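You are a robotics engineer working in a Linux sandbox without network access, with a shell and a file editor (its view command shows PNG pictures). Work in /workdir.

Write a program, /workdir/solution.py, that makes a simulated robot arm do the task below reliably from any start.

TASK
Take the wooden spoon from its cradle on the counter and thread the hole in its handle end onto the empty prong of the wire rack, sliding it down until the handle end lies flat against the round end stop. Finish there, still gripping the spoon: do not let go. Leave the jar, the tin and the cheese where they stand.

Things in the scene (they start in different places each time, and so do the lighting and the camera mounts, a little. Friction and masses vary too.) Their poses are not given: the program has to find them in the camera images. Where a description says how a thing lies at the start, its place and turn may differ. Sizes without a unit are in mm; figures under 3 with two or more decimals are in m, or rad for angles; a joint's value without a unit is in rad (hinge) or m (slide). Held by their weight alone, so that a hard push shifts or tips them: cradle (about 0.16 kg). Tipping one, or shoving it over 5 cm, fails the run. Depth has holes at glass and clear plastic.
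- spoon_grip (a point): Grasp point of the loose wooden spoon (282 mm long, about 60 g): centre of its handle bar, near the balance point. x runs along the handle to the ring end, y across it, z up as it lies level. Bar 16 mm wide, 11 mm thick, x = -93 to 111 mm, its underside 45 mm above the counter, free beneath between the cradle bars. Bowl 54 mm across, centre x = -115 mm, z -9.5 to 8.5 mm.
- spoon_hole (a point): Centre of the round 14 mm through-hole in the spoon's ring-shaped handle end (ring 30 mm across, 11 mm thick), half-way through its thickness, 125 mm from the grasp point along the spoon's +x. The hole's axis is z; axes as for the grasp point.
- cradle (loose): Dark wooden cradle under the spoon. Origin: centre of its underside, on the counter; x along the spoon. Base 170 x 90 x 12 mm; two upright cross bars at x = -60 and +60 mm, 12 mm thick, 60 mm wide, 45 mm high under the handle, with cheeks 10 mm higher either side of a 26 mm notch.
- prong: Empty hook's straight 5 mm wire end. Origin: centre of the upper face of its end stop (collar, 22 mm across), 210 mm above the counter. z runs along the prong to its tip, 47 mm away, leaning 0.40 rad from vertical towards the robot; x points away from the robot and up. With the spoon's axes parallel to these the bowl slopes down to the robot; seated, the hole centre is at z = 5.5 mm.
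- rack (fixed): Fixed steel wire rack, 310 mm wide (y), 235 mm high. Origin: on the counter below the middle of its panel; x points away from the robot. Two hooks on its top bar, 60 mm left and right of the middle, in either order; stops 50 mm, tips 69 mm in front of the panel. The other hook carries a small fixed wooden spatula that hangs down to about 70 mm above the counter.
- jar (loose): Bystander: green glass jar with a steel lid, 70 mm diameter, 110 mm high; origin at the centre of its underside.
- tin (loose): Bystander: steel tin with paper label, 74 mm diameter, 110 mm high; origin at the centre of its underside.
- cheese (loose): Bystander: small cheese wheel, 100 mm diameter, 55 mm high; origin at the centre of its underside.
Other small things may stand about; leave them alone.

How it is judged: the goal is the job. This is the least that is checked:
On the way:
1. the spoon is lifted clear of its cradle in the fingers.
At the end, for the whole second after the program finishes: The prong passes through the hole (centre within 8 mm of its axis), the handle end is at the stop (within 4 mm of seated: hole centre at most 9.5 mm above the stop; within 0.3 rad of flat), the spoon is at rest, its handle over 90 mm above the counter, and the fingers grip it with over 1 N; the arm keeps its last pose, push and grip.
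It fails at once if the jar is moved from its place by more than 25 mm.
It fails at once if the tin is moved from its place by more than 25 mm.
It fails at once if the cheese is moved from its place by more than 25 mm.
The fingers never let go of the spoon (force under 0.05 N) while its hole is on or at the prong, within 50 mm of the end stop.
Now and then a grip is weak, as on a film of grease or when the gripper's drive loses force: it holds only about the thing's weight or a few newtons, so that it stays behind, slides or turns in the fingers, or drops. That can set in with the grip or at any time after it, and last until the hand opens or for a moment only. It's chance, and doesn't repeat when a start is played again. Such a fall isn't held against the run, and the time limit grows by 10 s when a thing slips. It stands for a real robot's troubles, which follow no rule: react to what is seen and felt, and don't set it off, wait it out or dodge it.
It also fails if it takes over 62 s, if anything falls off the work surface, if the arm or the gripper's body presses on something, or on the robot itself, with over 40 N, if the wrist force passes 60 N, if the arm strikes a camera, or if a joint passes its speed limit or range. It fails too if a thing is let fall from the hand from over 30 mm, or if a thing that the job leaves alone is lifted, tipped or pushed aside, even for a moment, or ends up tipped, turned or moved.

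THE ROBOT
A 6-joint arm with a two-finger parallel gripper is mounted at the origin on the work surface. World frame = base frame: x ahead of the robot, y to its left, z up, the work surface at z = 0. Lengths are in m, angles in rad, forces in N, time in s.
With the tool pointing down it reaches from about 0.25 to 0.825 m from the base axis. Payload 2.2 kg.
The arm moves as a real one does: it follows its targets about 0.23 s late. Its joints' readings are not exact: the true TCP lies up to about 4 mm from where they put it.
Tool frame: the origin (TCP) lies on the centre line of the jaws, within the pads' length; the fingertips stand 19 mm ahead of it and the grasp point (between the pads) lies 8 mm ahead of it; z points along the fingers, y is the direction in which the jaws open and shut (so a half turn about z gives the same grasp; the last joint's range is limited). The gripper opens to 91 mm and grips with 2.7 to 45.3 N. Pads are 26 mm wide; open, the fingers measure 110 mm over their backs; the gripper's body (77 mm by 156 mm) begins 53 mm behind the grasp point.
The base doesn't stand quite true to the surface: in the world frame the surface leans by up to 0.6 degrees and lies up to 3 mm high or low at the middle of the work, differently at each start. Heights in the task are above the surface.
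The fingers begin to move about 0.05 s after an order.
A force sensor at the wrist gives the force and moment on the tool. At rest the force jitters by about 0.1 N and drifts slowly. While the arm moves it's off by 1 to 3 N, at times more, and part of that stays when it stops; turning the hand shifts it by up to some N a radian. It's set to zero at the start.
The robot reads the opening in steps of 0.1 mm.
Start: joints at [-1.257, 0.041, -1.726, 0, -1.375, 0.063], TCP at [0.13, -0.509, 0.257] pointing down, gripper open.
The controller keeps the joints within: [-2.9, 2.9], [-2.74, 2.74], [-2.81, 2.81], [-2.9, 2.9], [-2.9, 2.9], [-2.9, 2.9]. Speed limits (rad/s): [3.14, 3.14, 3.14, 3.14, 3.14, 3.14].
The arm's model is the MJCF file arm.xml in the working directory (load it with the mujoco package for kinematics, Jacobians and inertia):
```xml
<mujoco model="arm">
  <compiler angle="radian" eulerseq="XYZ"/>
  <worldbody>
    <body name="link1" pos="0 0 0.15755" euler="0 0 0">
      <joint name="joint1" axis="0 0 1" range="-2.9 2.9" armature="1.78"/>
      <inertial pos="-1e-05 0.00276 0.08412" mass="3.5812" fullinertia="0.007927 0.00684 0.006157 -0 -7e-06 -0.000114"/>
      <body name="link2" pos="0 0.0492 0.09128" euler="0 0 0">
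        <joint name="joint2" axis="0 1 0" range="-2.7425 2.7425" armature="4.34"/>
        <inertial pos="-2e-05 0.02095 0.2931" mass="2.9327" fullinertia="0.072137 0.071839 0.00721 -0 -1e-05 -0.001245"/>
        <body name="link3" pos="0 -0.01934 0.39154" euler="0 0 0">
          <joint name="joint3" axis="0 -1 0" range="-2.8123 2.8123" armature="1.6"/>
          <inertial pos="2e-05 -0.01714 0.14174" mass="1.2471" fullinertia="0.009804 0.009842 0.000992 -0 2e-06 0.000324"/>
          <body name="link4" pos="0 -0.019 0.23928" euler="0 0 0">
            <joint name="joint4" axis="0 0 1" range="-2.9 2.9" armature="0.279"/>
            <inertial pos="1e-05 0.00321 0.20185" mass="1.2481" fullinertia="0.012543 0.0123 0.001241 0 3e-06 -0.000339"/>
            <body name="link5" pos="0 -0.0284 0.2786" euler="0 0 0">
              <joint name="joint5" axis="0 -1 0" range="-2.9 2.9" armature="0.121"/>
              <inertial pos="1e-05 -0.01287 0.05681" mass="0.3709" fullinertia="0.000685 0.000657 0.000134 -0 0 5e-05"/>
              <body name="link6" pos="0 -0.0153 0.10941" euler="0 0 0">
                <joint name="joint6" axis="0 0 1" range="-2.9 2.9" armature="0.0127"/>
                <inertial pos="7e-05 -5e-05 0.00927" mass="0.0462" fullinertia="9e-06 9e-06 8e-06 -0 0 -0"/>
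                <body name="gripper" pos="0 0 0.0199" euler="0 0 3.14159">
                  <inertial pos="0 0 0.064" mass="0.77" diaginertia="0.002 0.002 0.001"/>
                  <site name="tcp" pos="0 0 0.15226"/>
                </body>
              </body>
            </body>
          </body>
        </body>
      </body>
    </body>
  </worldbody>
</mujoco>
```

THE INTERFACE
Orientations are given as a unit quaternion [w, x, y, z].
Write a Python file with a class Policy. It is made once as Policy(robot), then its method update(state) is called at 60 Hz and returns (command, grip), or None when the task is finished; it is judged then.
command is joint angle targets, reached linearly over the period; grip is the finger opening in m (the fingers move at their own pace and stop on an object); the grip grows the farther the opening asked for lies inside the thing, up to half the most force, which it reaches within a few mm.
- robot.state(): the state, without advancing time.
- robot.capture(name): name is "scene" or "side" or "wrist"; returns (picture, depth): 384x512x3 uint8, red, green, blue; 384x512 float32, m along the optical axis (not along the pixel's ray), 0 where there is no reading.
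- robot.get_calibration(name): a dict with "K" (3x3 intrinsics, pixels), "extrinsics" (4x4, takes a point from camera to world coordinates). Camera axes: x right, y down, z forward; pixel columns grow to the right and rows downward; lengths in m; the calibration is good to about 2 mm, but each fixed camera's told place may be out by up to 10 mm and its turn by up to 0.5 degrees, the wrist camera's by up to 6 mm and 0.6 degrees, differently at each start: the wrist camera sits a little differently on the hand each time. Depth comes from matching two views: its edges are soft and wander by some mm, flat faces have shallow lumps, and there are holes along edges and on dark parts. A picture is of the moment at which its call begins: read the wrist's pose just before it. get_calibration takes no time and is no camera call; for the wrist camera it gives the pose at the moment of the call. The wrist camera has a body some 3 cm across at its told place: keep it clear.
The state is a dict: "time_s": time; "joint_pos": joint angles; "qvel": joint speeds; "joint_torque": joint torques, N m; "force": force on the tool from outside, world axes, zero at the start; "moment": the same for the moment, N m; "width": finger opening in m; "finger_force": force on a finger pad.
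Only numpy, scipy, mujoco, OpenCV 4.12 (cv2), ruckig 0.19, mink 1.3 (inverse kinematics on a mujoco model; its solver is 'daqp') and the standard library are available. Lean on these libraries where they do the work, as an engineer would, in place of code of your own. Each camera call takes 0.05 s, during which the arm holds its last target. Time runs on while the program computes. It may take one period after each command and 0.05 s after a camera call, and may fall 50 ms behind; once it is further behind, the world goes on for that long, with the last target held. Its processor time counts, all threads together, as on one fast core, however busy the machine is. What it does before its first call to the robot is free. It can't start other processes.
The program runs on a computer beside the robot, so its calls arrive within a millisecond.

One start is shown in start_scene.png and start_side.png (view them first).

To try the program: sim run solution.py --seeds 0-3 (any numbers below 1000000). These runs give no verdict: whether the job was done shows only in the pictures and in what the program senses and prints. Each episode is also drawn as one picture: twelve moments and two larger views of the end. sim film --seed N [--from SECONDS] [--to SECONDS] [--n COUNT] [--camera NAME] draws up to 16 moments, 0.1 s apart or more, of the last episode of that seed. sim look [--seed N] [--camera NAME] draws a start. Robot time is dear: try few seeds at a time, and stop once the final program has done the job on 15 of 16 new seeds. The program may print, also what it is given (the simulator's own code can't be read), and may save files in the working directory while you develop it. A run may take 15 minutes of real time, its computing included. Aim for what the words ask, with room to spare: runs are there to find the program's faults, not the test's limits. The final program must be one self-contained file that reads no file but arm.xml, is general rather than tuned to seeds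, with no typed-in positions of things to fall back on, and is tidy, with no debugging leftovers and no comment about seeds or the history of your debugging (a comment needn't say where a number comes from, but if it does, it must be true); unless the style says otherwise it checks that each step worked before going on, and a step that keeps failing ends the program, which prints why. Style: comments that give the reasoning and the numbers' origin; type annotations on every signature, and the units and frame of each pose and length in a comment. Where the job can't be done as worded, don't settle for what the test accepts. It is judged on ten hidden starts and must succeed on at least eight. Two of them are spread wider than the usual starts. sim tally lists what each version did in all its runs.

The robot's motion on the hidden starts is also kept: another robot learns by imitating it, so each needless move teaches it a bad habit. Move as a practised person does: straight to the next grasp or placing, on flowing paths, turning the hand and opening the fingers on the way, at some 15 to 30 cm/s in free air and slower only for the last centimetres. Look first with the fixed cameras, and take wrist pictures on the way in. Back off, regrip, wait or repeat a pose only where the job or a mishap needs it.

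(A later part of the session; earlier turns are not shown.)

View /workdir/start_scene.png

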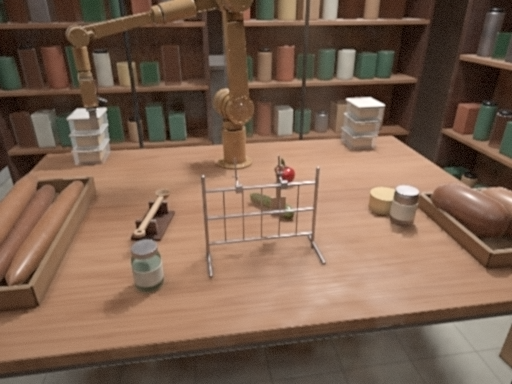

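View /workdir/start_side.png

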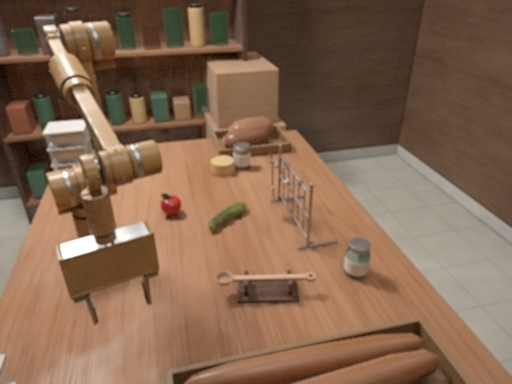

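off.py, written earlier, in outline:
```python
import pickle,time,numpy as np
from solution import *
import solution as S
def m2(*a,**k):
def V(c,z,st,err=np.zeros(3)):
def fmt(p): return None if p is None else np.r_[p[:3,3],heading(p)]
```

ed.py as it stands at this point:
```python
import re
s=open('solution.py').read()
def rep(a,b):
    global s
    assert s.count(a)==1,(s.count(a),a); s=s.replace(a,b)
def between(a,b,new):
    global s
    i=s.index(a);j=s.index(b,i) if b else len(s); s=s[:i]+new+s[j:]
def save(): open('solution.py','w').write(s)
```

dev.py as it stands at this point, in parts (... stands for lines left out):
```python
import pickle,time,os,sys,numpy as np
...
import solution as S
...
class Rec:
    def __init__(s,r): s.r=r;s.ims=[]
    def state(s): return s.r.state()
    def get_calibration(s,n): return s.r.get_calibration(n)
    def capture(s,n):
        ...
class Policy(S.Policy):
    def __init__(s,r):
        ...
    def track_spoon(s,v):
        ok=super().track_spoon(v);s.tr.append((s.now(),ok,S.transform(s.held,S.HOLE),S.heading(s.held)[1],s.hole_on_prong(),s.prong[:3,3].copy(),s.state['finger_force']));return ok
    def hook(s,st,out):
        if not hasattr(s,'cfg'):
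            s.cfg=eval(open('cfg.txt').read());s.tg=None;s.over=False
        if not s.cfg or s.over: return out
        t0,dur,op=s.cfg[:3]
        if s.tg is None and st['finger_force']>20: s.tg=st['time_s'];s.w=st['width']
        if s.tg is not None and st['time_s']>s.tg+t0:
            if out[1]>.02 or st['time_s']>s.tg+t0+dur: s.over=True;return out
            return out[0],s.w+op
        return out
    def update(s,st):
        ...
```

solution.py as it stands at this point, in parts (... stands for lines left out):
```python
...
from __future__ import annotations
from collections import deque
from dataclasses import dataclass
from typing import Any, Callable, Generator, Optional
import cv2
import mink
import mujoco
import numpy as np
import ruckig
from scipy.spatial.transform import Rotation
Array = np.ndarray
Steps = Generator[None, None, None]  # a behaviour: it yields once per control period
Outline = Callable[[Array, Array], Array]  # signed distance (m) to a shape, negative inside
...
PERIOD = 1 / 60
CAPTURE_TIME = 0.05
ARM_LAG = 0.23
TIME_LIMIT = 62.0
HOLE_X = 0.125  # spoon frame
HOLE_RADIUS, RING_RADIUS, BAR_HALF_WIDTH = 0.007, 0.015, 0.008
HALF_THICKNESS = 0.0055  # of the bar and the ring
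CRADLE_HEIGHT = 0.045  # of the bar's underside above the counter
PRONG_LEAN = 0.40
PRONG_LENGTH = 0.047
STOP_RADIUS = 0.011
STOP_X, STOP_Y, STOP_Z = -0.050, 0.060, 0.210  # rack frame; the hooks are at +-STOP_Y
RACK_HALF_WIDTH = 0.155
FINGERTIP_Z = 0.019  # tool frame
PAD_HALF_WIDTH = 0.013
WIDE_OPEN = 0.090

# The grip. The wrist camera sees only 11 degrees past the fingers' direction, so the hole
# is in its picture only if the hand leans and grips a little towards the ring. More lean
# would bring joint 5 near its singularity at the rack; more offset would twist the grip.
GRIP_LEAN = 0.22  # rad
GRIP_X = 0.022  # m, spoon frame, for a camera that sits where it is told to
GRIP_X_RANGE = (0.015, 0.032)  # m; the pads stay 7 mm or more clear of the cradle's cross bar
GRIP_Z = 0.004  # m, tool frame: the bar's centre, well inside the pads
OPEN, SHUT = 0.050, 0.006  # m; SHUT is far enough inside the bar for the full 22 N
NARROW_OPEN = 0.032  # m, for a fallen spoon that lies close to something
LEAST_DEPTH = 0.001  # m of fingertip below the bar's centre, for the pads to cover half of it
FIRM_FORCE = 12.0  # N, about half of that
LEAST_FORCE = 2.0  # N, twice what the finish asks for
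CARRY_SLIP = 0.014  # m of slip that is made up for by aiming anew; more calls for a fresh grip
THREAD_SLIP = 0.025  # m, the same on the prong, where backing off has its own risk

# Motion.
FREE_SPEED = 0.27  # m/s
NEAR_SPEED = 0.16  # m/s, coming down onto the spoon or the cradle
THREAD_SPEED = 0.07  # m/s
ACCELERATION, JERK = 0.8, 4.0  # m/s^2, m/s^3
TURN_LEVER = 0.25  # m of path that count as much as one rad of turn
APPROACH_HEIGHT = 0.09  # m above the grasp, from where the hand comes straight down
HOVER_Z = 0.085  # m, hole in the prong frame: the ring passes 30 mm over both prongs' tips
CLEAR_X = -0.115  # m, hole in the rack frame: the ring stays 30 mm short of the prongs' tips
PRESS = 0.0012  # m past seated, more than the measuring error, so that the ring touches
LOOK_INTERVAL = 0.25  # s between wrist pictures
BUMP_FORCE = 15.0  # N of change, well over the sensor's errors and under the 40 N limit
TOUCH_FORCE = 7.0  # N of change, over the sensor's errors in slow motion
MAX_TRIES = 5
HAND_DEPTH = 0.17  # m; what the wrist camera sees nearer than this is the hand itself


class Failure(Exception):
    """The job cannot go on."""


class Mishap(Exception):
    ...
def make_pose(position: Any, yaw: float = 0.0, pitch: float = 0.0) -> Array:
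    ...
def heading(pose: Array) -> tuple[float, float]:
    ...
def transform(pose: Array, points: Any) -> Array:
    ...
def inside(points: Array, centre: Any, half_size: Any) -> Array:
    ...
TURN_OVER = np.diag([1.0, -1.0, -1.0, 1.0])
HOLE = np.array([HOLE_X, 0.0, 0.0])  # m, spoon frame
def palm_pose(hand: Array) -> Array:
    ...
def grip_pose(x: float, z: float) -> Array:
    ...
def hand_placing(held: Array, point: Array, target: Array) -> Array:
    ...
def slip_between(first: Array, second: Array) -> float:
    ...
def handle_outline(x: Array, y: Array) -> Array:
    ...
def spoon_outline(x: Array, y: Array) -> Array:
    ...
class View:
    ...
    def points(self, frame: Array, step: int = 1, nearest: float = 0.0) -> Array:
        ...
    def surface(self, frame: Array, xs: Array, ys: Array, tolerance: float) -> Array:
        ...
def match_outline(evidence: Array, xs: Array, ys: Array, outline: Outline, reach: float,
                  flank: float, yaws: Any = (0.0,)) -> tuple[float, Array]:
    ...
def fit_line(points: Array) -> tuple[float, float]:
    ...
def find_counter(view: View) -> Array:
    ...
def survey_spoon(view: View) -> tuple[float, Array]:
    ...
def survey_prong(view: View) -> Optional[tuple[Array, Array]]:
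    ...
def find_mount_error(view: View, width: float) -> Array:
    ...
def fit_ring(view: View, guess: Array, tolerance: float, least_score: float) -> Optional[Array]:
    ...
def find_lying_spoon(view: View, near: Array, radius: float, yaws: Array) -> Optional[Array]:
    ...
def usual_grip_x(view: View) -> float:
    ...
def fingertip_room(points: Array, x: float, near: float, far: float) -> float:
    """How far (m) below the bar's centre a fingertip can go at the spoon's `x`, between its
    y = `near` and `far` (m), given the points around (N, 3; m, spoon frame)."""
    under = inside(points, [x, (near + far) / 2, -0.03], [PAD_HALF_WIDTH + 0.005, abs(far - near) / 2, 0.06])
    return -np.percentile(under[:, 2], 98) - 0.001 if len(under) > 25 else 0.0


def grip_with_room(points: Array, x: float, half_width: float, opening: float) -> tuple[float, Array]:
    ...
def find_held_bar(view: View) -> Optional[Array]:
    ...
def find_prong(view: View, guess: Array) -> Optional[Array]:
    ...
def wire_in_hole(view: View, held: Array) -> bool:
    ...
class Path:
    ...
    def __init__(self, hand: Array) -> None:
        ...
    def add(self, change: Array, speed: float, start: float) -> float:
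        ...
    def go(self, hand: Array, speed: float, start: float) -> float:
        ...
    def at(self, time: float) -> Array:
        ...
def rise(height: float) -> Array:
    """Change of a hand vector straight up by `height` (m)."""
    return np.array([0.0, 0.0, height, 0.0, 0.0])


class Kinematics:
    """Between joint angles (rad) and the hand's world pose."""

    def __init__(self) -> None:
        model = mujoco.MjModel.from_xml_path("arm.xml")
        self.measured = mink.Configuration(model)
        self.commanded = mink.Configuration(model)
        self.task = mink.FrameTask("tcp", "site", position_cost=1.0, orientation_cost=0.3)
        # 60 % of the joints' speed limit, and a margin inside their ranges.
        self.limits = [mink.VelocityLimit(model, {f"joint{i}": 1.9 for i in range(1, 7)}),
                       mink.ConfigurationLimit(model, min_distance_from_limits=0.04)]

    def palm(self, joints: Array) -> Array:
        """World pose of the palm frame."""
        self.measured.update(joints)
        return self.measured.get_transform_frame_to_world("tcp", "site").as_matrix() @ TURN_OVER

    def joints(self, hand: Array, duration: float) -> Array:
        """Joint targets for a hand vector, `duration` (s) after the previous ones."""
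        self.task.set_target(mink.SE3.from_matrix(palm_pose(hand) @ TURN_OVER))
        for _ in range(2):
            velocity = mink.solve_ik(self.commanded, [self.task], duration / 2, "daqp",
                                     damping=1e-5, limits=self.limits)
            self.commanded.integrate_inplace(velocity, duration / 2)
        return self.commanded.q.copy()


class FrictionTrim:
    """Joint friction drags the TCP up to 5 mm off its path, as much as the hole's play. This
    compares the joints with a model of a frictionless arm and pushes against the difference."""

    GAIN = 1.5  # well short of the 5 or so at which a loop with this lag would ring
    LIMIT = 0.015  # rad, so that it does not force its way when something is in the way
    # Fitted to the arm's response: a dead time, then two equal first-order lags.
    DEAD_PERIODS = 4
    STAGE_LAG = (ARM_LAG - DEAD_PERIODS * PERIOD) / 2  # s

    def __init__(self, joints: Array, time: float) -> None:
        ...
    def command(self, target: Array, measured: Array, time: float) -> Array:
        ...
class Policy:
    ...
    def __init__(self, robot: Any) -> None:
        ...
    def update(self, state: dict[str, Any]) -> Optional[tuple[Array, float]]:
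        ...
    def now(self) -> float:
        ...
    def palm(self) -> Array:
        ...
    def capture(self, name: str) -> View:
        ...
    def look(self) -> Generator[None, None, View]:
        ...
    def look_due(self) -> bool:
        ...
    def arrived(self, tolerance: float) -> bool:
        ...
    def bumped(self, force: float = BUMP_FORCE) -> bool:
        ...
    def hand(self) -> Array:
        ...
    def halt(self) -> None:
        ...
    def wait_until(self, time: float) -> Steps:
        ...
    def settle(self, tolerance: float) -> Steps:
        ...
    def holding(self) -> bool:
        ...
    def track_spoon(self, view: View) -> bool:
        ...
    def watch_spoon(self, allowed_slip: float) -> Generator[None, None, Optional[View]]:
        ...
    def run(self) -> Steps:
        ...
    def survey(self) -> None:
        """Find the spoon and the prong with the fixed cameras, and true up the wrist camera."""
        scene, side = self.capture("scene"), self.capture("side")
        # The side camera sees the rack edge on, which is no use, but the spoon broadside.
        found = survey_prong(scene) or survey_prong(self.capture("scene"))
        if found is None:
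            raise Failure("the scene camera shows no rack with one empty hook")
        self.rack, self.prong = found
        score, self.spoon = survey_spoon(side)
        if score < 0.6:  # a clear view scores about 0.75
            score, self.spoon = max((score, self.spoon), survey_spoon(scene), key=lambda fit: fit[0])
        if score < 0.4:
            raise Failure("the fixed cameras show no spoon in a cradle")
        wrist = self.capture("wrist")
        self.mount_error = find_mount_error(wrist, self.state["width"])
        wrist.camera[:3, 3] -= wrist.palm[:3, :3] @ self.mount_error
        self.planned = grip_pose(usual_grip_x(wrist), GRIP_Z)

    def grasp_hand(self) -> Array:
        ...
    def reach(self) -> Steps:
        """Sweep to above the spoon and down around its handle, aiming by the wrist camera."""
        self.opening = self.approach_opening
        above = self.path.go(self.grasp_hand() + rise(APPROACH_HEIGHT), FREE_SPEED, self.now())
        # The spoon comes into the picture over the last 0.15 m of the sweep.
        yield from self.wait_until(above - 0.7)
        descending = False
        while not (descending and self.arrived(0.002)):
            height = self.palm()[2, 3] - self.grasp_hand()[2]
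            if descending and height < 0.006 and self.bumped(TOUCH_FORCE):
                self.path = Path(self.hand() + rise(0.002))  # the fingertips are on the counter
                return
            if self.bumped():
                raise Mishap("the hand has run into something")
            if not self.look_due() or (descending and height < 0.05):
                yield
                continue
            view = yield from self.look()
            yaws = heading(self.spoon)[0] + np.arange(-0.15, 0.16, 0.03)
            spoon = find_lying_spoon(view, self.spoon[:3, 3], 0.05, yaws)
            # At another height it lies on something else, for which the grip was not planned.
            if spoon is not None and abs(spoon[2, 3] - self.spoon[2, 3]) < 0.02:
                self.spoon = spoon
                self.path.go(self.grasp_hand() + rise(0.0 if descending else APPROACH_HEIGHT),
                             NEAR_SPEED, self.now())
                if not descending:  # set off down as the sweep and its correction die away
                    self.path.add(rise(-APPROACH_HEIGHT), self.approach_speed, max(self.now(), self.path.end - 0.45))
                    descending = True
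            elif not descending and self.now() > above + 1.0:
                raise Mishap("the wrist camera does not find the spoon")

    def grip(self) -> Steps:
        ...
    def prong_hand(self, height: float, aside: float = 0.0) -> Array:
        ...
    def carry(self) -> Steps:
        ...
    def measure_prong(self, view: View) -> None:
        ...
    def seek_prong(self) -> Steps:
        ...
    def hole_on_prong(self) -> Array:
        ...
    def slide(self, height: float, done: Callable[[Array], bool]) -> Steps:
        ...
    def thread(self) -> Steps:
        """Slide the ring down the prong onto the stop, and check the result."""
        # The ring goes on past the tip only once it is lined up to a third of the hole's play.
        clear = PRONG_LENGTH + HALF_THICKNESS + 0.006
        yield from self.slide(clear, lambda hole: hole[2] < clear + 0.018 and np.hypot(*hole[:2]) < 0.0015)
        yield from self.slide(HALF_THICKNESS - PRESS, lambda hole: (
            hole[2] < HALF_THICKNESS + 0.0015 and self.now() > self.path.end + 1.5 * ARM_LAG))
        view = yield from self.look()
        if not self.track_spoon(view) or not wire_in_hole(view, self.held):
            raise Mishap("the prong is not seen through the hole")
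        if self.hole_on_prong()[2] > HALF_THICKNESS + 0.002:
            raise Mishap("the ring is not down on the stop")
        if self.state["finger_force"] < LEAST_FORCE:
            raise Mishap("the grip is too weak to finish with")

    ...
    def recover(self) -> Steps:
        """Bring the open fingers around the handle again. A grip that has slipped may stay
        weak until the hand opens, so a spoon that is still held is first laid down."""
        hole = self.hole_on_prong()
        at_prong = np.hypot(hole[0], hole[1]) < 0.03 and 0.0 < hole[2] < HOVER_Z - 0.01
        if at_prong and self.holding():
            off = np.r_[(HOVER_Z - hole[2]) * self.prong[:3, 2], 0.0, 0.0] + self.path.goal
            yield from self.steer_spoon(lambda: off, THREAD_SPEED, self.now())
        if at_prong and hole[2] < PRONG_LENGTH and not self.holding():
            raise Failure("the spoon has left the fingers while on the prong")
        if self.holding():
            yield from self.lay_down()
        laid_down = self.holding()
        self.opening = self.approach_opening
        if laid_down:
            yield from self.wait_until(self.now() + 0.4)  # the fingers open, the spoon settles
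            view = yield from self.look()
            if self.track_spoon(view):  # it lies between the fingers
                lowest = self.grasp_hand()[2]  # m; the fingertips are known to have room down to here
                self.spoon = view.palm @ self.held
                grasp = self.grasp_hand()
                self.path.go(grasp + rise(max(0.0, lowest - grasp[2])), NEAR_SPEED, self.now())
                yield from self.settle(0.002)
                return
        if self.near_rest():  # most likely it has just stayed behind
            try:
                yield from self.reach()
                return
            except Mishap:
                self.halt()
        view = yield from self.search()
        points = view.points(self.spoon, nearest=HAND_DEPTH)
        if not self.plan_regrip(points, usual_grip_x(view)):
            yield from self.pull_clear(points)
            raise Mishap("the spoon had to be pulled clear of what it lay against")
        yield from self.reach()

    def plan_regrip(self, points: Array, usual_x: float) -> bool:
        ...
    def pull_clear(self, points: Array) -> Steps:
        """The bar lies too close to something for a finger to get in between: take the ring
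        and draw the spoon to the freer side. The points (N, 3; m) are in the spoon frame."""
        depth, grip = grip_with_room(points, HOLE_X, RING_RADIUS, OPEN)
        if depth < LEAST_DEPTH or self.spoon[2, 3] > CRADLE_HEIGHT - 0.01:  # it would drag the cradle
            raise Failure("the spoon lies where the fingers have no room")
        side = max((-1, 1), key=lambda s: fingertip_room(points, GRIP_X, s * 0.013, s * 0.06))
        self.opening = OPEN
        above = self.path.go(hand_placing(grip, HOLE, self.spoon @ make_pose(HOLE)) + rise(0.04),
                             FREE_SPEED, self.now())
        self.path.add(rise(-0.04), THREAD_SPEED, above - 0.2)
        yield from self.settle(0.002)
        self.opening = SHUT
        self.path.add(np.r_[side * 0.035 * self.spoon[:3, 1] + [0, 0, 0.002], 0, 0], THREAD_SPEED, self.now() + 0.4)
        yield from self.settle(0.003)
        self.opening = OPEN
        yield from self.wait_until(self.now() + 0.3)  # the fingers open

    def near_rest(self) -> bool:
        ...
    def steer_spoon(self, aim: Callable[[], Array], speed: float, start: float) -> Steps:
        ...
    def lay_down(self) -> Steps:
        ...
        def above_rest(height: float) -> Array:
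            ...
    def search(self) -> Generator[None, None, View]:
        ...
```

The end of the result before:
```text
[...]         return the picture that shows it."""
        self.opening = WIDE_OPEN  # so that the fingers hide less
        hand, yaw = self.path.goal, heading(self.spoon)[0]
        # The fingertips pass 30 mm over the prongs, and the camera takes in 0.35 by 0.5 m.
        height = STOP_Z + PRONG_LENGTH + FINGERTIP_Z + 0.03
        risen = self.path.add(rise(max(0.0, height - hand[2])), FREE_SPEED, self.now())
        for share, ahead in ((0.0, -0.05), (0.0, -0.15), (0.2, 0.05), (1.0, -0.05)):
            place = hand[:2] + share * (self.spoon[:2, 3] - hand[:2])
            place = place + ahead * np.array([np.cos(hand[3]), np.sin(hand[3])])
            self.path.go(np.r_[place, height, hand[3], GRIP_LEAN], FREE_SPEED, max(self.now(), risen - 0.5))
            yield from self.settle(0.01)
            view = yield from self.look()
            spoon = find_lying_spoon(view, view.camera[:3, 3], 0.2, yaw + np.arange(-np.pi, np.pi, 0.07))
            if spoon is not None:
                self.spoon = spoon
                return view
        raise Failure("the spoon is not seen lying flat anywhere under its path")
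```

```bash
cd /workdir; cat > lat.py <<'E'
from off import *
import sys
for f in sys.argv[1:]:
    log,ims,tr,err=pickle.load(open(f,'rb'));t=tr[-1];held=t[2];pf=kin.palm(log[-1][0]['joint_pos']);R=make_pose(t[5],heading(pf)[0],.4);o=[]
    for st,q,g in log[-110::4]:
        h=transform(np.linalg.inv(R)@kin.palm(st['joint_pos']),held)*1000;o.append(h)
    print(f);print(np.array(o).T.round(1))
E
python lat.py d/r491091.pkl d/r445867.pkl d/r724653.pkl d/r363114.pkl d/r651265.pkl
```

```text
d/r491091.pkl
[[  1.1   2.4   2.    0.8  -1.1  -1.1  -0.2   1.3   3.7   4.5   2.6  -1.6  -1.5  -1.   -0.2   0.6   1.7   3.8   2.5   0.2  -1.1   0.5   1.7   2.   -0.3  -0.9  -0.2
    0.3]
 [ 58.4  44.4  35.2  26.5  13.7   8.6   5.2   3.2   1.3   0.6   0.3   0.3   0.2   0.1  -0.   -0.2  -0.4  -0.9  -1.1  -1.2  -0.8   0.1   0.2   0.1  -0.1  -0.1  -0.2
    0.1]
 [100.1  98.4  95.5  91.7  86.6  85.   83.6  81.5  76.   72.8  67.7  60.1  59.2  58.8  57.1  55.5  53.5  48.6  42.9  36.2  30.3  23.5  20.1  16.1   8.7   6.6   6.2
    5.8]]
d/r445867.pkl
[[  10.3   10.1   11.9   13.6   12.4   10.3    7.8    7.3    7.1    6.8    4.6    0.8   -2.1   -1.3   -0.5    0.4    1.7    2.5    2.9    0.3   -0.8   -0.4    1.2
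     1.9    1.4   -0.3    0.1    0.2]
 [-120.9 -101.8  -82.   -48.7  -33.   -20.1   -5.6   -1.4    0.6    0.9    1.1    1.1    1.     0.6   -0.2   -0.5    0.3    0.9    1.2   -0.2   -0.8   -0.6    0.3
     0.6    0.3   -0.4   -0.2   -0.1]
 [  74.7   74.5   76.9   80.3   79.9   78.4   77.9   78.8   79.5   78.3   73.3   66.4   60.1   59.8   59.3   58.    53.3   50.1   46.4   36.3   30.8   26.5   19.7
    15.9   12.1    6.4    6.2    6. ]]
d/r724653.pkl
[[  4.    1.4   2.6   3.8   2.9   1.6   0.3   2.1   3.4   3.2   1.   -1.3  -0.9  -0.5   0.1   0.7   1.5   2.9   2.    0.4  -0.5   0.5   1.2   1.6   0.1  -0.4   0.
    0.4]
 [-64.9 -38.9 -26.8 -17.3  -7.4  -5.   -4.2  -0.7   1.5   2.5   1.8  -0.6  -0.9  -0.7   0.3   0.5   0.4   0.5   0.2  -0.2  -0.4   0.    0.2   0.3  -0.3  -0.4  -0.1
    0.1]
 [ 82.3  80.8  83.8  87.1  87.1  84.1  79.7  73.7  71.3  68.5  64.5  59.6  58.9  58.5  57.   55.1  52.3  46.1  40.9  35.1  29.8  22.5  18.6  14.8   8.6   6.8   6.3
    5.9]]
d/r363114.pkl
[[ -28.4  -21.7  -13.8  -10.1   -6.2   -2.1    1.     1.9    3.2    3.8    1.2   -1.1   -0.6   -0.     0.5    1.1    1.6    2.3    1.8   -0.3   -0.5    0.     0.6
     0.7    0.9    1.3    1.6    1.7]
 [-114.6  -94.3  -61.2  -45.3  -32.3  -22.3  -10.6   -7.1   -4.3   -1.3   -0.9   -0.9   -0.5   -0.3    0.1    1.2    1.9    1.9    0.9   -0.6   -0.7   -0.2    0.3
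     0.1   -0.1   -0.1    0.1    0.2]
 [ 103.1  101.4   95.8   92.9   91.3   90.8   87.2   84.    80.9   73.3   66.9   62.    59.9   59.4   58.    52.7   49.    45.5   40.8   31.1   26.3   22.    14.6
    11.2    9.1    7.4    7.1    6.7]]
d/r651265.pkl
[[ -1.9   0.9   2.1   0.8  -0.3  -0.3   0.4   1.8   4.    3.4   0.9  -1.2  -0.7  -0.2   0.3   1.6   2.5   2.3  -0.1  -0.8  -0.    1.    1.7   0.6  -0.3   0.    0.3
    0.4]
 [-74.3 -55.9 -29.6 -19.6 -12.9  -6.3  -3.9  -1.3   2.7   2.9   1.1  -0.8  -1.   -0.4   0.2   0.6   0.7   0.4  -0.4  -0.5  -0.2   0.2   0.3  -0.1  -0.4  -0.1  -0.
    0. ]
 [ 80.7  83.7  86.   85.1  84.   82.6  81.2  79.5  75.6  71.3  65.3  60.5  58.8  58.5  57.3  52.8  49.7  45.2  35.3  30.3  26.3  22.5  15.2  10.9   7.8   6.    5.7
    5.4]]
```

```bash
cd /workdir; echo None > cfg.txt; for g in 0.0 0.6; do sed "s/^class Rec:/S.FrictionTrim.GAIN=$g\nclass Rec:/" dev.py > devg.py; echo G $g; sim run devg.py --seeds 10-12 | grep -e maxlat -e At; python lat.py d/r724653.pkl d/r363114.pkl d/r651265.pkl | tr -d '\n' | sed 's/\]/\n/g'; done
```

```text
G 0.0
    d/r724653.pkl t 8.7 hole [0.4453 0.21   5.6247] maxlat 3.5 ff 22.6 weak ticks 1 slip 0.7 q [ 0.45 -0.24 -2.3  -0.54 -0.6   0.89]
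    d/r363114.pkl t 7.7 hole [1.0285 0.0527 6.4696] maxlat 4.2 ff 22.6 weak ticks 1 slip 1.5 q [ 0.22 -0.25 -2.3  -0.28 -0.5   0.43]
    d/r651265.pkl t 8.6 hole [0.7685 0.1313 4.9362] maxlat 1.4 ff 22.7 weak ticks 1 slip 0.8 q [ 0.56 -0.32 -2.35 -0.54 -0.63  0.92]
d/r724653.pkl[[   3.     2.3   -0.6   -2.4   -2.4   -2.3   -2.1   -2.3   -2.3   -0.8   -0.     0.6    1.     1.7    2.3    3.2    3.2    2.2    1.5    0.9    0.6    0.5    0.3     0.    -0.1   -0.2    0.3    0.4
 [-100.9  -83.6  -67.1  -40.9  -29.2  -20.2  -10.3   -7.8   -6.5   -3.4   -1.8   -0.3    0.8    2.     2.3    2.3    1.8    1.1    0.7    0.2    0.1    0.    -0.    -0.1   -0.2   -0.2    0.1    0.2
 [  86.3   85.6   82.7   81.4   82.1   82.7   82.2   80.2   77.2   71.3   67.9   65.1   63.3   61.5   60.5   58.6   51.7   46.3   41.1   32.4   27.6   22.9   14.8    10.9    8.1    6.5    5.8    5.7

d/r363114.pkl[[ -38.7  -32.4  -26.5  -17.7  -13.9  -10.1   -4.7   -3.3   -2.    -0.4    0.4    1.1    1.6    2.4    3.1    3.7    3.9    2.7    1.9    1.2    0.9    0.9    0.7     0.4    0.3    0.6    1.     1. 
 [-125.3 -105.2  -85.1  -53.4  -39.3  -28.   -14.5   -9.5   -6.2   -2.4   -1.3   -0.7   -0.4    0.     0.4    1.     2.2    2.6    2.4    1.6    1.1    0.7    0.3     0.1   -0.    -0.     0.     0. 
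 [ 102.    99.6   97.1   93.2   91.6   90.8   88.6   85.1   80.8   72.5   68.5   65.5   63.7   62.    60.7   58.5   51.7   46.4   41.1   32.2   27.4   22.7   14.7    10.9    8.4    7.3    6.8    6.6

d/r651265.pkl[[   1.4   -0.3   -2.9   -2.9   -2.3   -2.4   -2.2   -1.8   -1.2   -0.3    0.7    2.2    2.9    3.3    2.4    1.8    1.5    1.     0.8    0.7    0.7    0.6    0.6     0.5    0.3    0.3    0.4    0.7
 [-140.5 -121.8  -76.8  -61.7  -33.8  -22.2  -14.5   -7.8   -5.3   -3.3   -1.2    1.8    2.4    2.4    1.6    1.2    0.8    0.3    0.1    0.    -0.    -0.1   -0.1    -0.1   -0.2   -0.2   -0.1    0.1
 [  86.1   83.9   80.2   80.3   80.7   80.9   81.1   79.5   77.    74.1   71.2   66.7   65.    63.7   59.3   55.7   51.6   43.4   38.6   34.    25.8   21.1   16.6    12.3    7.2    5.9    5.3    5. 

G 0.6
    d/r724653.pkl t 8.7 hole [0.4529 0.2176 5.5248] maxlat 0.4 ff 22.6 weak ticks 1 slip 0.8 q [ 0.45 -0.24 -2.3  -0.54 -0.59  0.89]
    d/r363114.pkl t 8.1 hole [0.5582 0.5981 6.2691] maxlat 2.0 ff 22.6 weak ticks 1 slip 1.3 q [ 0.21 -0.24 -2.3  -0.27 -0.5   0.43]
    d/r651265.pkl t 8.9 hole [0.3767 0.1903 5.1776] maxlat 0.7 ff 22.6 weak ticks 1 slip 0.3 q [ 0.56 -0.32 -2.35 -0.54 -0.63  0.91]
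d/r724653.pkl[[   2.     2.2    0.3   -3.4   -2.8   -2.    -1.4   -1.2   -1.7   -1.3    0.3    1.1    1.6    2.5    2.8    1.8    0.    -0.3   -0.2    0.2    0.3    0.2    0.1    -0.1   -0.2   -0.1    0.3    0.4
 [-109.8  -92.2  -75.2  -48.   -34.7  -24.2  -16.3   -8.2   -6.5   -4.6   -1.2    0.4    1.6    2.7    2.4    1.5    0.1   -0.2   -0.2   -0.1    0.    -0.    -0.    -0.2   -0.2   -0.1    0.1    0.2
 [  85.8   86.2   84.1   80.4   81.3   82.8   83.8   82.5   79.7   76.3   70.3   67.3   65.3   63.1   61.1   56.9   47.8   43.    38.7   34.5   26.6   22.    17.3    10.3    7.8    6.5    5.8    5.7

d/r363114.pkl[[-11.8  -8.1  -3.2  -2.1  -1.2   0.5   1.3   1.9   2.7   2.8   1.7   0.6  -0.1   0.1   0.5   0.6  -0.1  -0.4  -0.1  -0.    0.1   0.2   0.1  -0.1  -0.2   0.1   0.4    0.6
 [-36.4 -25.7 -12.9  -8.3  -5.2  -1.7  -0.7  -0.1   0.4   0.6   0.6   0.5   0.5   0.6   0.8   1.7   2.2   2.5   1.6   1.    0.6   0.4   0.4   0.4   0.4   0.5   0.6    0.6
 [ 93.   92.2  89.2  85.1  80.3  72.4  68.8  66.2  64.1  63.5  62.1  60.7  59.7  59.4  58.5  53.7  49.4  45.   37.3  32.8  28.4  20.3  15.7  11.9   9.1   7.2   6.9    6.7

d/r651265.pkl[[ -2.6  -1.1  -1.1  -1.1  -0.7  -0.9   0.1   1.3   3.2   2.9   1.3  -0.4  -0.3  -0.1   0.7   0.8   0.4  -0.1  -0.2  -0.1   0.1   0.2   0.1   0.   -0.2  -0.2   0.    0.3
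 [-62.8 -35.  -23.7 -15.7  -7.6  -5.4  -2.9  -0.7   2.8   2.8   1.7   0.1  -0.2  -0.1   0.3   0.3   0.2  -0.1  -0.2  -0.1  -0.1  -0.   -0.   -0.1  -0.2  -0.1  -0.    0.1
 [ 81.7  83.2  83.4  83.6  83.2  81.1  78.9  76.4  71.7  68.1  63.9  59.8  59.2  59.   57.8  55.4  51.7  43.9  39.4  35.1  30.8  22.7  18.1  13.7   8.1   6.5   5.8    5.3
```

```bash
cd /workdir; python - <<'E'
from ed import *
rep("GAIN = 1.5  # well short of the 5 or so at which a loop with this lag would ring","GAIN = 0.6  # a loop with this lag is unstable near 3, and at 1.5 it already feeds stick-slip")
between("NARROW_OPEN = ","LEAST_FORCE = ","FIRM_FORCE = 12.0  # N, about half of that\n")
rep("CARRY_SLIP = ","NARROW_OPEN = 0.032  # m, for a fallen spoon that lies close to something\nLEAST_DEPTH = 0.001  # m of fingertip below the bar's centre, so the pads cover half of the bar\nCARRY_SLIP = ")
between("# Motion.\n","ACCELERATION, JERK",'''# Motion: a person's pace in free air, slower for the last centimetres.
FREE_SPEED = 0.27  # m/s
NEAR_SPEED = 0.16  # m/s, coming down onto the spoon or the cradle
THREAD_SPEED = 0.07  # m/s
''')
rep("MAX_TRIES = 5\n","MAX_TRIES = 5  # grips; about as many as fit in the time limit\n")
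rep("WIDE_OPEN = 0.090\n","WIDE_OPEN = 0.090  # just short of the fingers' full opening\n")
rep("self.path.add(rise(-APPROACH_HEIGHT), self.approach_speed, max(self.now(), self.path.end - 0.45))","start = max(self.now(), self.path.end - 0.45)\n                    self.path.add(rise(-APPROACH_HEIGHT), self.approach_speed, start)")
rep("        self.path.add(np.r_[side * 0.035 * self.spoon[:3, 1] + [0, 0, 0.002], 0, 0], THREAD_SPEED, self.now() + 0.4)","        aside = np.r_[side * 0.035 * self.spoon[:3, 1], 0.0, 0.0]  # enough for an open finger\n        self.path.add(aside + rise(0.002), THREAD_SPEED, self.now() + 0.4)  # once they have shut")
rep('''        if depth < LEAST_DEPTH or self.spoon[2, 3] > CRADLE_HEIGHT - 0.01:  # it would drag the cradle
''','''        on_cradle = self.spoon[2, 3] > CRADLE_HEIGHT - 0.01  # which would be dragged along
        if depth < LEAST_DEPTH or on_cradle:
''')
rep("    under = inside(points, [x, (near + far) / 2, -0.03], [PAD_HALF_WIDTH + 0.005, abs(far - near) / 2, 0.06])","    under = inside(points, [x, (near + far) / 2, -0.03],\n                   [PAD_HALF_WIDTH + 0.005, abs(far - near) / 2, 0.06])")
rep('''        wrist = self.capture("wrist")
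        self.mount_error = find_mount_error(wrist, self.state["width"])
        wrist.camera[:3, 3] -= wrist.palm[:3, :3] @ self.mount_error
''','''        wrist = self.capture("wrist")
        self.mount_error = find_mount_error(wrist, self.state["width"])
        wrist.camera[:3, 3] -= wrist.palm[:3, :3] @ self.mount_error  # as in all later pictures
''')
rep('''        # The ring goes on past the tip only once it is lined up to a third of the hole's play.
        clear = PRONG_LENGTH + HALF_THICKNESS + 0.006
''','''        # The ring goes on past the tip only once it is lined up to a third of the hole's play.
        clear = PRONG_LENGTH + HALF_THICKNESS + 0.006  # m, prong frame: 6 mm above the tip
''')
rep("        hole = self.hole_on_prong()\n        at_prong","        hole = self.hole_on_prong()  # m, prong frame\n        at_prong")
save()
E
sed -n 228,400p solution.py; awk 'length>110{print FILENAME": "FNR": "length}' solution.py
sed 's/^    def hook(s,st,out):/    def measure_prong(s,v):\n        if getattr(s,"sk",0): super().measure_prong(v)\n    def seek_prong(s):\n        s.sk=1;print("seek");yield from super().seek_prong()\n    def hook(s,st,out):/' dev.py > devg.py; sim run devg.py --seeds 45-46 | grep -v drawn
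```

```bash
cd /workdir; sed -n 400,690p solution.py
```

```text
        plane = np.linalg.lstsq(basis, points[:, 2], rcond=None)[0]
        residual = points[:, 2] - basis @ plane
        points = points[np.abs(residual) < 2.5 * residual.std()]
    counter = make_pose([0.0, 0.0, plane[2]])
    counter[:3, :3] = Rotation.from_rotvec([plane[1], -plane[0], 0.0]).as_matrix()
    return counter


def survey_spoon(view: View) -> tuple[float, Array]:
    """Score and rough world pose of the spoon in its cradle, from a fixed camera."""
    height = CRADLE_HEIGHT + HALF_THICKNESS
    plane = find_counter(view) @ make_pose([0.0, 0.0, height])
    xs, ys = np.arange(0.05, 0.95, 0.005), np.arange(-0.7, 0.7, 0.005)  # the arm's reach
    evidence = view.surface(plane, xs, ys, 0.015)
    score, pose = match_outline(evidence, xs, ys, spoon_outline, 0.142, 0.02,
                                np.arange(-np.pi, np.pi, 0.1))
    pose[2, 3] = height
    return score, pose


def survey_prong(view: View) -> Optional[tuple[Array, Array]]:
    """Rough world poses of the rack and of its empty prong, from a camera facing its panel."""
    points = inside(view.points(find_counter(view)), [0.6, 0.1, 0.155], [0.35, 0.55, 0.085])
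    upper = points[points[:, 2] > 0.145]  # little but the rack stands this tall
    # From above, the rack is two dense spots, its posts, with the top bar between them.
    cell, half = 0.005, 30  # m; the posts' centres are 30 cells from the middle
    edges = np.arange(-1.0, 1.0, cell)
    fits = []
    for yaw in np.arange(-0.8, 0.8, 0.02):
        local = transform(make_pose(np.zeros(3), -yaw), upper)
        counts = np.histogram2d(local[:, 0], local[:, 1], [edges, edges])[0].astype(np.float32)
        density = np.sqrt(cv2.GaussianBlur(counts, None, 1.0))  # the root tames big clumps
        posts = np.minimum(np.roll(density, half, axis=1), np.roll(density, -half, axis=1))
        _, score, _, (column, row) = cv2.minMaxLoc(posts * cv2.blur(density, (2 * half, 1)))
        fits.append((score, yaw, edges[row] + cell / 2, edges[column] + cell / 2))
    score, yaw, x, y = max(fits)
    if score < 0.2:  # a rack scores 0.7 to 1.9, the less the farther from the camera
        return None
    rack = make_pose(np.zeros(3), yaw) @ make_pose([x, y, 0.0])
    # The spatula fills the space under one stop.
    local = transform(np.linalg.inv(rack), points)
    under = {y: len(inside(local, [STOP_X - 0.007, y, 0.125], [0.018, 0.025, 0.045]))
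             for y in (-STOP_Y, STOP_Y)}
    empty_y = min(under, key=under.get)
    if under[-empty_y] < 2 * under[empty_y] + 10:
        return None
    return rack, rack @ make_pose([STOP_X, empty_y, STOP_Z], 0.0, PRONG_LEAN)


def find_mount_error(view: View, width: float) -> Array:
    """Where (m, palm frame) the wrist camera sees the TCP, judged from the fingers, which
    are open by `width` (m). With a true mount this would be zero."""
    points = view.points(view.palm)
    fingers = [inside(points, [0.0, side * (width / 2 + 0.004), 0.005], [0.025, 0.02, 0.012])
               for side in (-1, 1)]
    if min(map(len, fingers)) < 200:
        raise Failure("the wrist camera does not see the fingers")
    front = np.percentile(np.vstack(fingers)[:, 0], 80)  # the faces turned to the camera
    pads = [np.median(f[np.abs(f[:, 0] - front + 0.011) < 0.007, 1]) for f in fingers]
    middle = np.mean(pads)
    faces = np.vstack([inside(points, [front, middle + side * (width / 2 + 0.004), -0.012],
                              [0.002, 0.006, 0.023]) for side in (-1, 1)])
    tip = np.percentile(faces[:, 2], 1)
    # On average over many mounts, these faces read 11.5 mm from the TCP, and the tips 1 mm short.
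    return np.array([front - 0.0115, middle, tip + FINGERTIP_Z - 0.001])


def fit_ring(view: View, guess: Array, tolerance: float, least_score: float) -> Optional[Array]:
    """World pose of the spoon from its ring, given a world pose `guess` that has the bar's
    direction right, its plane right to `tolerance` (m), and is up to 90 mm off along it."""
    top = guess @ make_pose([HOLE_X, 0.0, HALF_THICKNESS])
    xs, ys = np.arange(-0.11, 0.11, 0.0005), np.arange(-0.025, 0.025, 0.0005)
    evidence = view.surface(top, xs, ys, tolerance)
    score, ring = match_outline(
        evidence, xs, ys, lambda x, y: np.maximum(handle_outline(x + HOLE_X, y), -0.022 - x), 0.022, 0.004)
    # A plain bar scores up to 0.3 too; what tells the ring is its shoulders on either side.
    x, y = np.meshgrid(xs - ring[0, 3], ys - ring[1, 3])
    shoulders = (np.abs(x + 0.005) < 0.003) & (np.abs(y) > 0.0095) & (np.hypot(x, y) < 0.014)
    if score < least_score or not shoulders.any() or evidence[shoulders].mean() < 0.5:
        return None
    return guess @ ring


def find_lying_spoon(view: View, near: Array, radius: float, yaws: Array) -> Optional[Array]:
    """World pose of the spoon lying within `radius` (m) of the world point `near`, headed
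    along one of `yaws` (rad), from the wrist camera. It may lie on anything, and aslant."""
    cell, half = 0.003, radius + 0.14
    frame = make_pose([near[0], near[1], 0.0])
    points = inside(view.points(frame, nearest=HAND_DEPTH), [0, 0, 0.05], [half, half, 0.08])
    xs = np.arange(-half, half + cell, cell)
    heights = np.full((len(xs), len(xs)), -1.0, np.float32)
    columns, rows = np.rint((points[:, :2] + half) / cell).astype(int).T
    np.maximum.at(heights, (rows, columns), points[:, 2].astype(np.float32))
    seen = heights > -1
    # The spoon is raised above its surroundings and nowhere as wide as this 63 mm square.
    ground = cv2.morphologyEx(np.where(seen, heights, np.float32(0.2)), cv2.MORPH_OPEN, np.ones((21, 21)))
    evidence = (np.where(heights - ground > 0.006, 1, -1) * seen).astype(np.float32)
    score, pose = match_outline(evidence, xs, xs, spoon_outline, 0.142, 0.012, yaws)
    if score < 0.35:
        return None
    # With the bowl hidden this may be off along the bar, so take the bar's points from
    # behind the middle: its top face gives height and pitch, its centre line side and yaw.
    bar = inside(transform(np.linalg.inv(pose), points), [-0.01, 0, 0.05], [0.07, 0.003, 0.08])
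    if len(bar) < 100:
        return None
    height, slope = fit_line(bar[:, [0, 2]])
    pose = pose @ make_pose([0.0, 0.0, height], 0.0, np.arctan(slope))
    top = inside(transform(np.linalg.inv(pose), points), [0.01, 0, 0], [0.09, 0.013, 0.003])
    slices = {x: top[np.abs(top[:, 0] - x) < 0.005, 1] for x in np.arange(-0.075, 0.1, 0.01)}
    middles = [(x, np.median(y)) for x, y in slices.items() if len(y) > 30]
    if len(middles) < 6:
        return None
    side, slope = fit_line(np.array(middles))
    pose = frame @ pose @ make_pose([0.0, side, -HALF_THICKNESS], np.arctan(slope))
    # A loose tolerance, as a fallen spoon may be rolled a little; a whole ring scores over 0.5.
    spoon = fit_ring(view, pose, HALF_THICKNESS, 0.45)
    return spoon if spoon is not None and np.abs(spoon[:2, 3] - near[:2]).max() < radius else None


def usual_grip_x(view: View) -> float:
    """Where (m, spoon frame) to grip: as near the balance point as leaves the whole hole
    below the top edge of this wrist camera's pictures."""
    camera = np.linalg.inv(view.palm @ grip_pose(0.0, GRIP_Z)) @ view.camera
    edge = camera[:3, :3] @ np.linalg.solve(view.intrinsics, [view.intrinsics[0, 2], 0.0, 1.0])
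    in_picture = camera[0, 3] + edge[0] * (HALF_THICKNESS - camera[2, 3]) / edge[2]
    return float(np.clip(HOLE_X + HOLE_RADIUS - in_picture, *GRIP_X_RANGE))


def fingertip_room(points: Array, x: float, near: float, far: float) -> float:
    """How far (m) below the bar's centre a fingertip can go at the spoon's `x`, between its
    y = `near` and `far` (m), given the points around (N, 3; m, spoon frame)."""
    under = inside(points, [x, (near + far) / 2, -0.03],
                   [PAD_HALF_WIDTH + 0.005, abs(far - near) / 2, 0.06])
    return -np.percentile(under[:, 2], 98) - 0.001 if len(under) > 25 else 0.0


def grip_with_room(points: Array, x: float, half_width: float, opening: float) -> tuple[float, Array]:
    """For a fallen spoon that is 2 * `half_width` (m) wide at its `x` (m), amid points (N, 3; m,
    spoon frame): how deep (m) fingers `opening` (m) apart can go, and that grip's palm pose."""
    # The leaning fingertips' lower corner usually reaches this far below the bar's centre.
    usual = (FINGERTIP_Z - GRIP_Z) * np.cos(GRIP_LEAN) + PAD_HALF_WIDTH * np.sin(GRIP_LEAN)
    # From beyond the spoon's soft edge out to the 10 mm thick fingers' backs, plus 5 mm.
    depth = min(usual, *(fingertip_room(points, x, side * (half_width + 0.005), side * (opening / 2 + 0.015))
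                         for side in (-1, 1)))
    return depth, grip_pose(x, GRIP_Z + usual - depth)


def find_held_bar(view: View) -> Optional[Array]:
    """Palm pose of the bar between the fingers, right in all but the slide along it."""
    strip = inside(view.points(view.palm), [0.06, 0.0, 0.01], [0.055, 0.004, 0.08])
    close = strip[np.hypot(strip[:, 0], strip[:, 2]) < 0.04]  # only the spoon can be here
    close = close[close[:, 2] < 0.035]
    if len(close) < 100:
        return None
    height, slope = fit_line(close[:, [0, 2]])
    top = strip[np.abs(strip[:, 2] - height - slope * strip[:, 0]) < 0.004 * np.hypot(1, slope)]
    if len(top) < 300:
        return None
    height, slope = fit_line(top[:, [0, 2]])
    return make_pose([0.0, 0.0, height], 0.0, np.arctan(slope)) @ make_pose([-GRIP_X, 0, -HALF_THICKNESS])


def find_prong(view: View, guess: Array) -> Optional[Array]:
    """World pose of the empty prong from the wrist camera, within 35 mm of the pose `guess`."""
    points = inside(view.points(guess), [0.02, 0.0, 0.0], [0.07, 0.11, 0.065])
    # The wire stands alone above the stop, so from above it is the densest spot there.
    wire = inside(points, [0.0, 0.0, 0.04], [0.035, 0.035, 0.017])
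    if len(wire) < 15:
        return None
    neighbours = (np.linalg.norm(wire[:, None, :2] - wire[None, ::4, :2], axis=2) < 0.003).sum(axis=0)
    axis = wire[::4][np.argmax(neighbours), :2]
    radius = np.linalg.norm(points[:, :2] - axis, axis=1)
    collar = points[(radius > 0.005) & (radius < 0.009) & (np.abs(points[:, 2]) < 0.025), 2]
seed 45: ran (11.56 s, 0.26 s of it while the program computed)
  peaks (forces smoothed over 0.04 s; joint_speed as a share of its limit): {'wrist_N': 2.57, 'joint_speed': 0.26}
  printed:
    seek
    The spoon is threaded, seated and held.
    d/r622854.pkl t 10.2 hole [0.56   0.7102 5.4973] maxlat 0.7 ff 22.6 weak ticks 1 slip 0.5 q [ 0.15 -0.47 -2.42 -0.02 -0.57  0.04]
seed 46: ran (11.35 s, 0.25 s of it while the program computed)
  peaks (forces smoothed over 0.04 s; joint_speed as a share of its limit): {'wrist_N': 2.71, 'joint_speed': 0.36}
  printed:
    seek
    The spoon is threaded, seated and held.
    d/r477188.pkl t 10.0 hole [ 0.4001 -0.4754  5.3834] maxlat 0.6 ff 22.6 weak ticks 1 slip 0.7 q [ 0.05 -0.23 -2.25 -0.07 -0.5   0.1 ]
2 run
```

```text
    collar = points[(radius > 0.005) & (radius < 0.009) & (np.abs(points[:, 2]) < 0.025), 2]
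    if len(collar) < 60:
        return None
    local = make_pose([*axis, np.median(collar)])
    xs = np.arange(-0.025, 0.025, 0.0005)
    # Soft edges take about 1 mm off the disc's radius; blurring makes the best fit a clear peak.
    evidence = cv2.GaussianBlur(view.surface(guess @ local, xs, xs, 0.0025), None, 2.0)
    score, disc = match_outline(evidence, xs, xs, lambda x, y: np.hypot(x, y) - STOP_RADIUS + 0.001,
                                STOP_RADIUS, 0.005)
    if score < 0.55 or np.linalg.norm(disc[:2, 3]) > 0.004:  # partly hidden, or not a bare stop
        return None
    stop = transform(guess @ local, disc[:3, 3])
    # The top bar, 50 mm behind the stop and about 15 mm lower, gives the rack's yaw.
    yaw = heading(guess)[0]
    level = transform(np.linalg.inv(make_pose(stop, yaw)) @ guess, points)
    bar = inside(level, [-STOP_X, 0.0, -0.013], [0.012, 0.08, 0.008])
    bar = bar[np.abs(bar[:, 1]) > 0.015]  # without the hook's clamp
    if len(bar) > 200 and np.ptp(bar[:, 1]) > 0.08:
        yaw -= np.arctan(fit_line(bar[:, [1, 0]])[1])
    return make_pose(stop, yaw, PRONG_LEAN)


def wire_in_hole(view: View, held: Array) -> bool:
    """Whether the prong stands in the hole of the spoon with palm pose `held`."""
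    points = inside(view.points(view.palm @ held), [HOLE_X, 0.0, 0.022], [0.005, 0.005, 0.023])
    # The wire gives over 100 readings in and above the hole's upper half, an empty hole under 10.
    return np.sum(np.hypot(points[:, 0] - HOLE_X, points[:, 1]) < 0.005) > 40


# ---------------------------------------------------------------- moving


class Path:
    """The hand's commanded path: a sum of straight, jerk-limited strokes. Strokes that
    overlap in time round off their corner, and a correction is one more small stroke, so
    the hand never has to stop between them."""

    def __init__(self, hand: Array) -> None:
        self.origin = hand.copy()  # hand vector before the strokes
        self.goal = hand.copy()  # hand vector after them
        self.strokes: list[tuple[float, ruckig.Trajectory, Array]] = []
        self.end = 0.0  # s, when the last stroke ends

    def add(self, change: Array, speed: float, start: float) -> float:
        """Change the hand vector at up to `speed` (m/s) from `start` (s); returns the end (s)."""
        length = max(np.linalg.norm(change[:3]), TURN_LEVER * np.linalg.norm(change[3:]))
        if length < 1e-5:
            return start
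        request, profile = ruckig.InputParameter(1), ruckig.Trajectory(1)
        request.current_position, request.target_position = [0.0], [length]
        request.max_velocity, request.max_acceleration, request.max_jerk = [speed], [ACCELERATION], [JERK]
        ruckig.Ruckig(1).calculate(request, profile)
        self.strokes.append((start, profile, change / length))
        self.goal = self.goal + change
        self.end = max(self.end, start + profile.duration)
        return start + profile.duration

    def go(self, hand: Array, speed: float, start: float) -> float:
        """As `add`, but to a hand vector."""
        return self.add(hand - self.goal, speed, start)

    def at(self, time: float) -> Array:
        """The hand vector at `time` (s)."""
        hand = self.origin.copy()
        for start, profile, direction in self.strokes:
            if time > start:
                hand += direction * profile.at_time(min(time - start, profile.duration))[0][0]
        return hand


def rise(height: float) -> Array:
    """Change of a hand vector straight up by `height` (m)."""
    return np.array([0.0, 0.0, height, 0.0, 0.0])


class Kinematics:
    """Between joint angles (rad) and the hand's world pose."""

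    def __init__(self) -> None:
        model = mujoco.MjModel.from_xml_path("arm.xml")
        self.measured = mink.Configuration(model)
        self.commanded = mink.Configuration(model)
        self.task = mink.FrameTask("tcp", "site", position_cost=1.0, orientation_cost=0.3)
        # 60 % of the joints' speed limit, and a margin inside their ranges.
        self.limits = [mink.VelocityLimit(model, {f"joint{i}": 1.9 for i in range(1, 7)}),
                       mink.ConfigurationLimit(model, min_distance_from_limits=0.04)]

    def palm(self, joints: Array) -> Array:
        """World pose of the palm frame."""
        self.measured.update(joints)
        return self.measured.get_transform_frame_to_world("tcp", "site").as_matrix() @ TURN_OVER

    def joints(self, hand: Array, duration: float) -> Array:
        """Joint targets for a hand vector, `duration` (s) after the previous ones."""
        self.task.set_target(mink.SE3.from_matrix(palm_pose(hand) @ TURN_OVER))
        for _ in range(2):
            velocity = mink.solve_ik(self.commanded, [self.task], duration / 2, "daqp",
                                     damping=1e-5, limits=self.limits)
            self.commanded.integrate_inplace(velocity, duration / 2)
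        return self.commanded.q.copy()


class FrictionTrim:
    """Joint friction drags the TCP up to 5 mm off its path, as much as the hole's play. This
    compares the joints with a model of a frictionless arm and pushes against the difference."""

    GAIN = 0.6  # a loop with this lag is unstable near 3, and at 1.5 it already feeds stick-slip
    LIMIT = 0.015  # rad, so that it does not force its way when something is in the way
    # Fitted to the arm's response: a dead time, then two equal first-order lags.
    DEAD_PERIODS = 4
    STAGE_LAG = (ARM_LAG - DEAD_PERIODS * PERIOD) / 2  # s

    def __init__(self, joints: Array, time: float) -> None:
        self.target = self.halfway = self.expected = joints  # rad
        self.pending = deque([joints] * self.DEAD_PERIODS)
        self.time = time  # s

    def command(self, target: Array, measured: Array, time: float) -> Array:
        """The command for joint angles `target`, given those `measured` at `time` (rad, s)."""
        share = PERIOD / (PERIOD + self.STAGE_LAG)
        for _ in range(round((time - self.time) / PERIOD)):
            self.pending.append(self.target)
            self.halfway = self.halfway + share * (self.pending.popleft() - self.halfway)
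            self.expected = self.expected + share * (self.halfway - self.expected)
        self.target, self.time = target, time
        return target + np.clip(self.GAIN * (self.expected - measured), -self.LIMIT, self.LIMIT)


# ---------------------------------------------------------------- the job


class Policy:
    """Runs the job as one script that is resumed every control period."""

    def __init__(self, robot: Any) -> None:
        self.robot = robot
        self.kinematics = Kinematics()
        self.state = robot.state()
        self.kinematics.commanded.update(self.state["joint_pos"])
        self.trim = FrictionTrim(self.state["joint_pos"], self.now())
        self.path = Path(self.hand())
        self.opening = self.state["width"]  # m, asked of the fingers
        self.lead = 0.0  # s by which the next target runs ahead of the path
        self.aimed_at = self.now()  # s, the path's time of the last target
        self.looked_at = -np.inf  # s, the last wrist picture
        self.usual_force = self.state["force"]  # N, world axes, slowly following the sensor
        self.mount_error = np.zeros(3)  # m, palm frame
        self.rack = self.prong = self.spoon = np.eye(4)  # world poses; the spoon's as it last lay
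        # Palm poses of the spoon: as planned, as gripped, and as last seen.
        self.planned = self.gripped = self.held = grip_pose(GRIP_X, GRIP_Z)
        self.approach_opening, self.approach_speed = OPEN, NEAR_SPEED  # m, m/s, down to the spoon
        self.bar_seen = False  # between the fingers, in the last picture
        self.prong_measured = False  # by the wrist camera
        self.script = self.run()

    def update(self, state: dict[str, Any]) -> Optional[tuple[Array, float]]:
        """Next joint targets (rad) and finger opening (m), or None at the end."""
        self.state = state
        self.usual_force = self.usual_force + (state["force"] - self.usual_force) * PERIOD
        try:
            next(self.script)
        except StopIteration:
            return None
        except Failure as failure:
            print(f"Giving up: {failure}.")
            return None
        time = self.now() + PERIOD + self.lead
        joints = self.kinematics.joints(self.path.at(time), np.clip(time - self.aimed_at, PERIOD, 0.1))
        self.aimed_at, self.lead = time, 0.0
        return self.trim.command(joints, self.state["joint_pos"], self.now()), self.opening

    # ---- sensing and waiting

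    def now(self) -> float:
        """The time (s)."""
        return self.state["time_s"]

    def palm(self) -> Array:
        """Measured world pose of the palm frame."""
        return self.kinematics.palm(self.state["joint_pos"])

    def capture(self, name: str) -> View:
        """Take a picture with the named camera."""
        self.state = self.robot.state()
        palm, calibration = self.palm(), self.robot.get_calibration(name)
        _, depth = self.robot.capture(name)
        camera = np.array(calibration["extrinsics"], dtype=float)
        if name == "wrist":
            camera[:3, 3] -= palm[:3, :3] @ self.mount_error
        self.state = self.robot.state()
        return View(depth, np.array(calibration["K"]), camera, palm)

    def look(self) -> Generator[None, None, View]:
        """Take a wrist picture on the move. The arm holds its target meanwhile, so that
        target is set to the middle of the pause, and the arm's lag smooths the pause away."""
        self.lead = CAPTURE_TIME / 2
        yield
        self.looked_at = self.now()
        return self.capture("wrist")

    def look_due(self) -> bool:
        """Whether it is time for the next wrist picture."""
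        return self.now() - self.looked_at >= LOOK_INTERVAL

    def arrived(self, tolerance: float) -> bool:
        """Whether the TCP is within `tolerance` (m) of the path's end."""
        miss = np.linalg.norm(self.palm()[:3, 3] - self.path.goal[:3])
        if self.now() > self.path.end + 2.0 and miss >= tolerance:
            raise Failure("the arm does not get to where it is sent")
        return self.now() >= self.path.end and miss < tolerance

    def bumped(self, force: float = BUMP_FORCE) -> bool:
        """Whether the hand has run into something, with more than `force` (N)."""
        return np.linalg.norm(self.state["force"] - self.usual_force) > force

    def hand(self) -> Array:
        """Measured hand vector."""
        palm = self.palm()
        return np.r_[palm[:3, 3], heading(palm)]

    def halt(self) -> None:
        """Drop the rest of the path, and aim where the lagging arm can come to rest, or after
        a bump where it is, so that it stops pushing."""
        self.path = Path(self.hand() if self.bumped() else self.path.at(self.now() - ARM_LAG / 2))

    def wait_until(self, time: float) -> Steps:
        """Follow the path until `time` (s)."""
        while self.now() < time:
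            yield

    def settle(self, tolerance: float) -> Steps:
        """Follow the path until the TCP is within `tolerance` (m) of its end."""
        while not self.arrived(tolerance):
            if self.bumped():
                raise Mishap("the hand has run into something")
            yield

    def holding(self) -> bool:
        """Whether the bar (16 mm wide) or the ring (30 mm) keeps the fingers apart. Fingers
        without force may stay apart by themselves, so then the camera has to agree."""
        apart = self.opening == SHUT and 0.009 < self.state["width"] < 0.034
        return apart and (self.bar_seen or self.state["finger_force"] > 1.0)

    def track_spoon(self, view: View) -> bool:
        """Update the spoon's pose in the hand; returns whether the ring was seen."""
        bar = find_held_bar(view)
        self.bar_seen = bar is not None
        if bar is None:
            return False
        spoon = fit_ring(view, view.palm @ bar, 0.003, 0.3)  # the picture's edge cuts the ring
        self.held = bar if spoon is None else np.linalg.inv(view.palm) @ spoon
        return spoon is not None

    def watch_spoon(self, allowed_slip: float) -> Generator[None, None, Optional[View]]:
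        """Let a period pass with the spoon in hand, and return the wrist picture if one was
        due. It is a mishap if it has slipped by `allowed_slip` (m) since the grip."""
        if not self.holding():
            raise Mishap("the spoon has left the fingers")
        if self.bumped():
            raise Mishap("the hand has run into something")
        if not self.look_due():
            yield
            return None
        view = yield from self.look()
        if not self.track_spoon(view) or slip_between(self.held, self.gripped) > allowed_slip:
            raise Mishap("the spoon has slipped in the fingers")
        return view

    # ---- the steps

    def run(self) -> Steps:
        """The whole job, with a fresh grip after each mishap."""
        self.survey()
        for attempt in range(MAX_TRIES):
            try:
                yield from self.recover() if attempt else self.reach()
                yield from self.grip()
                yield from self.carry()
                yield from self.thread()
                print("The spoon is threaded, seated and held.")
                return
            except Mishap as mishap:
                print(f"At {self.now():.1f} s {mishap}.")
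                self.halt()
            if self.now() > TIME_LIMIT - 10.0:  # about what one more try takes
                raise Failure("there is no time for another try")
        raise Failure(f"{MAX_TRIES} tries have failed")

    def survey(self) -> None:
        """Find the spoon and the prong with the fixed cameras, and true up the wrist camera."""
        scene, side = self.capture("scene"), self.capture("side")
```

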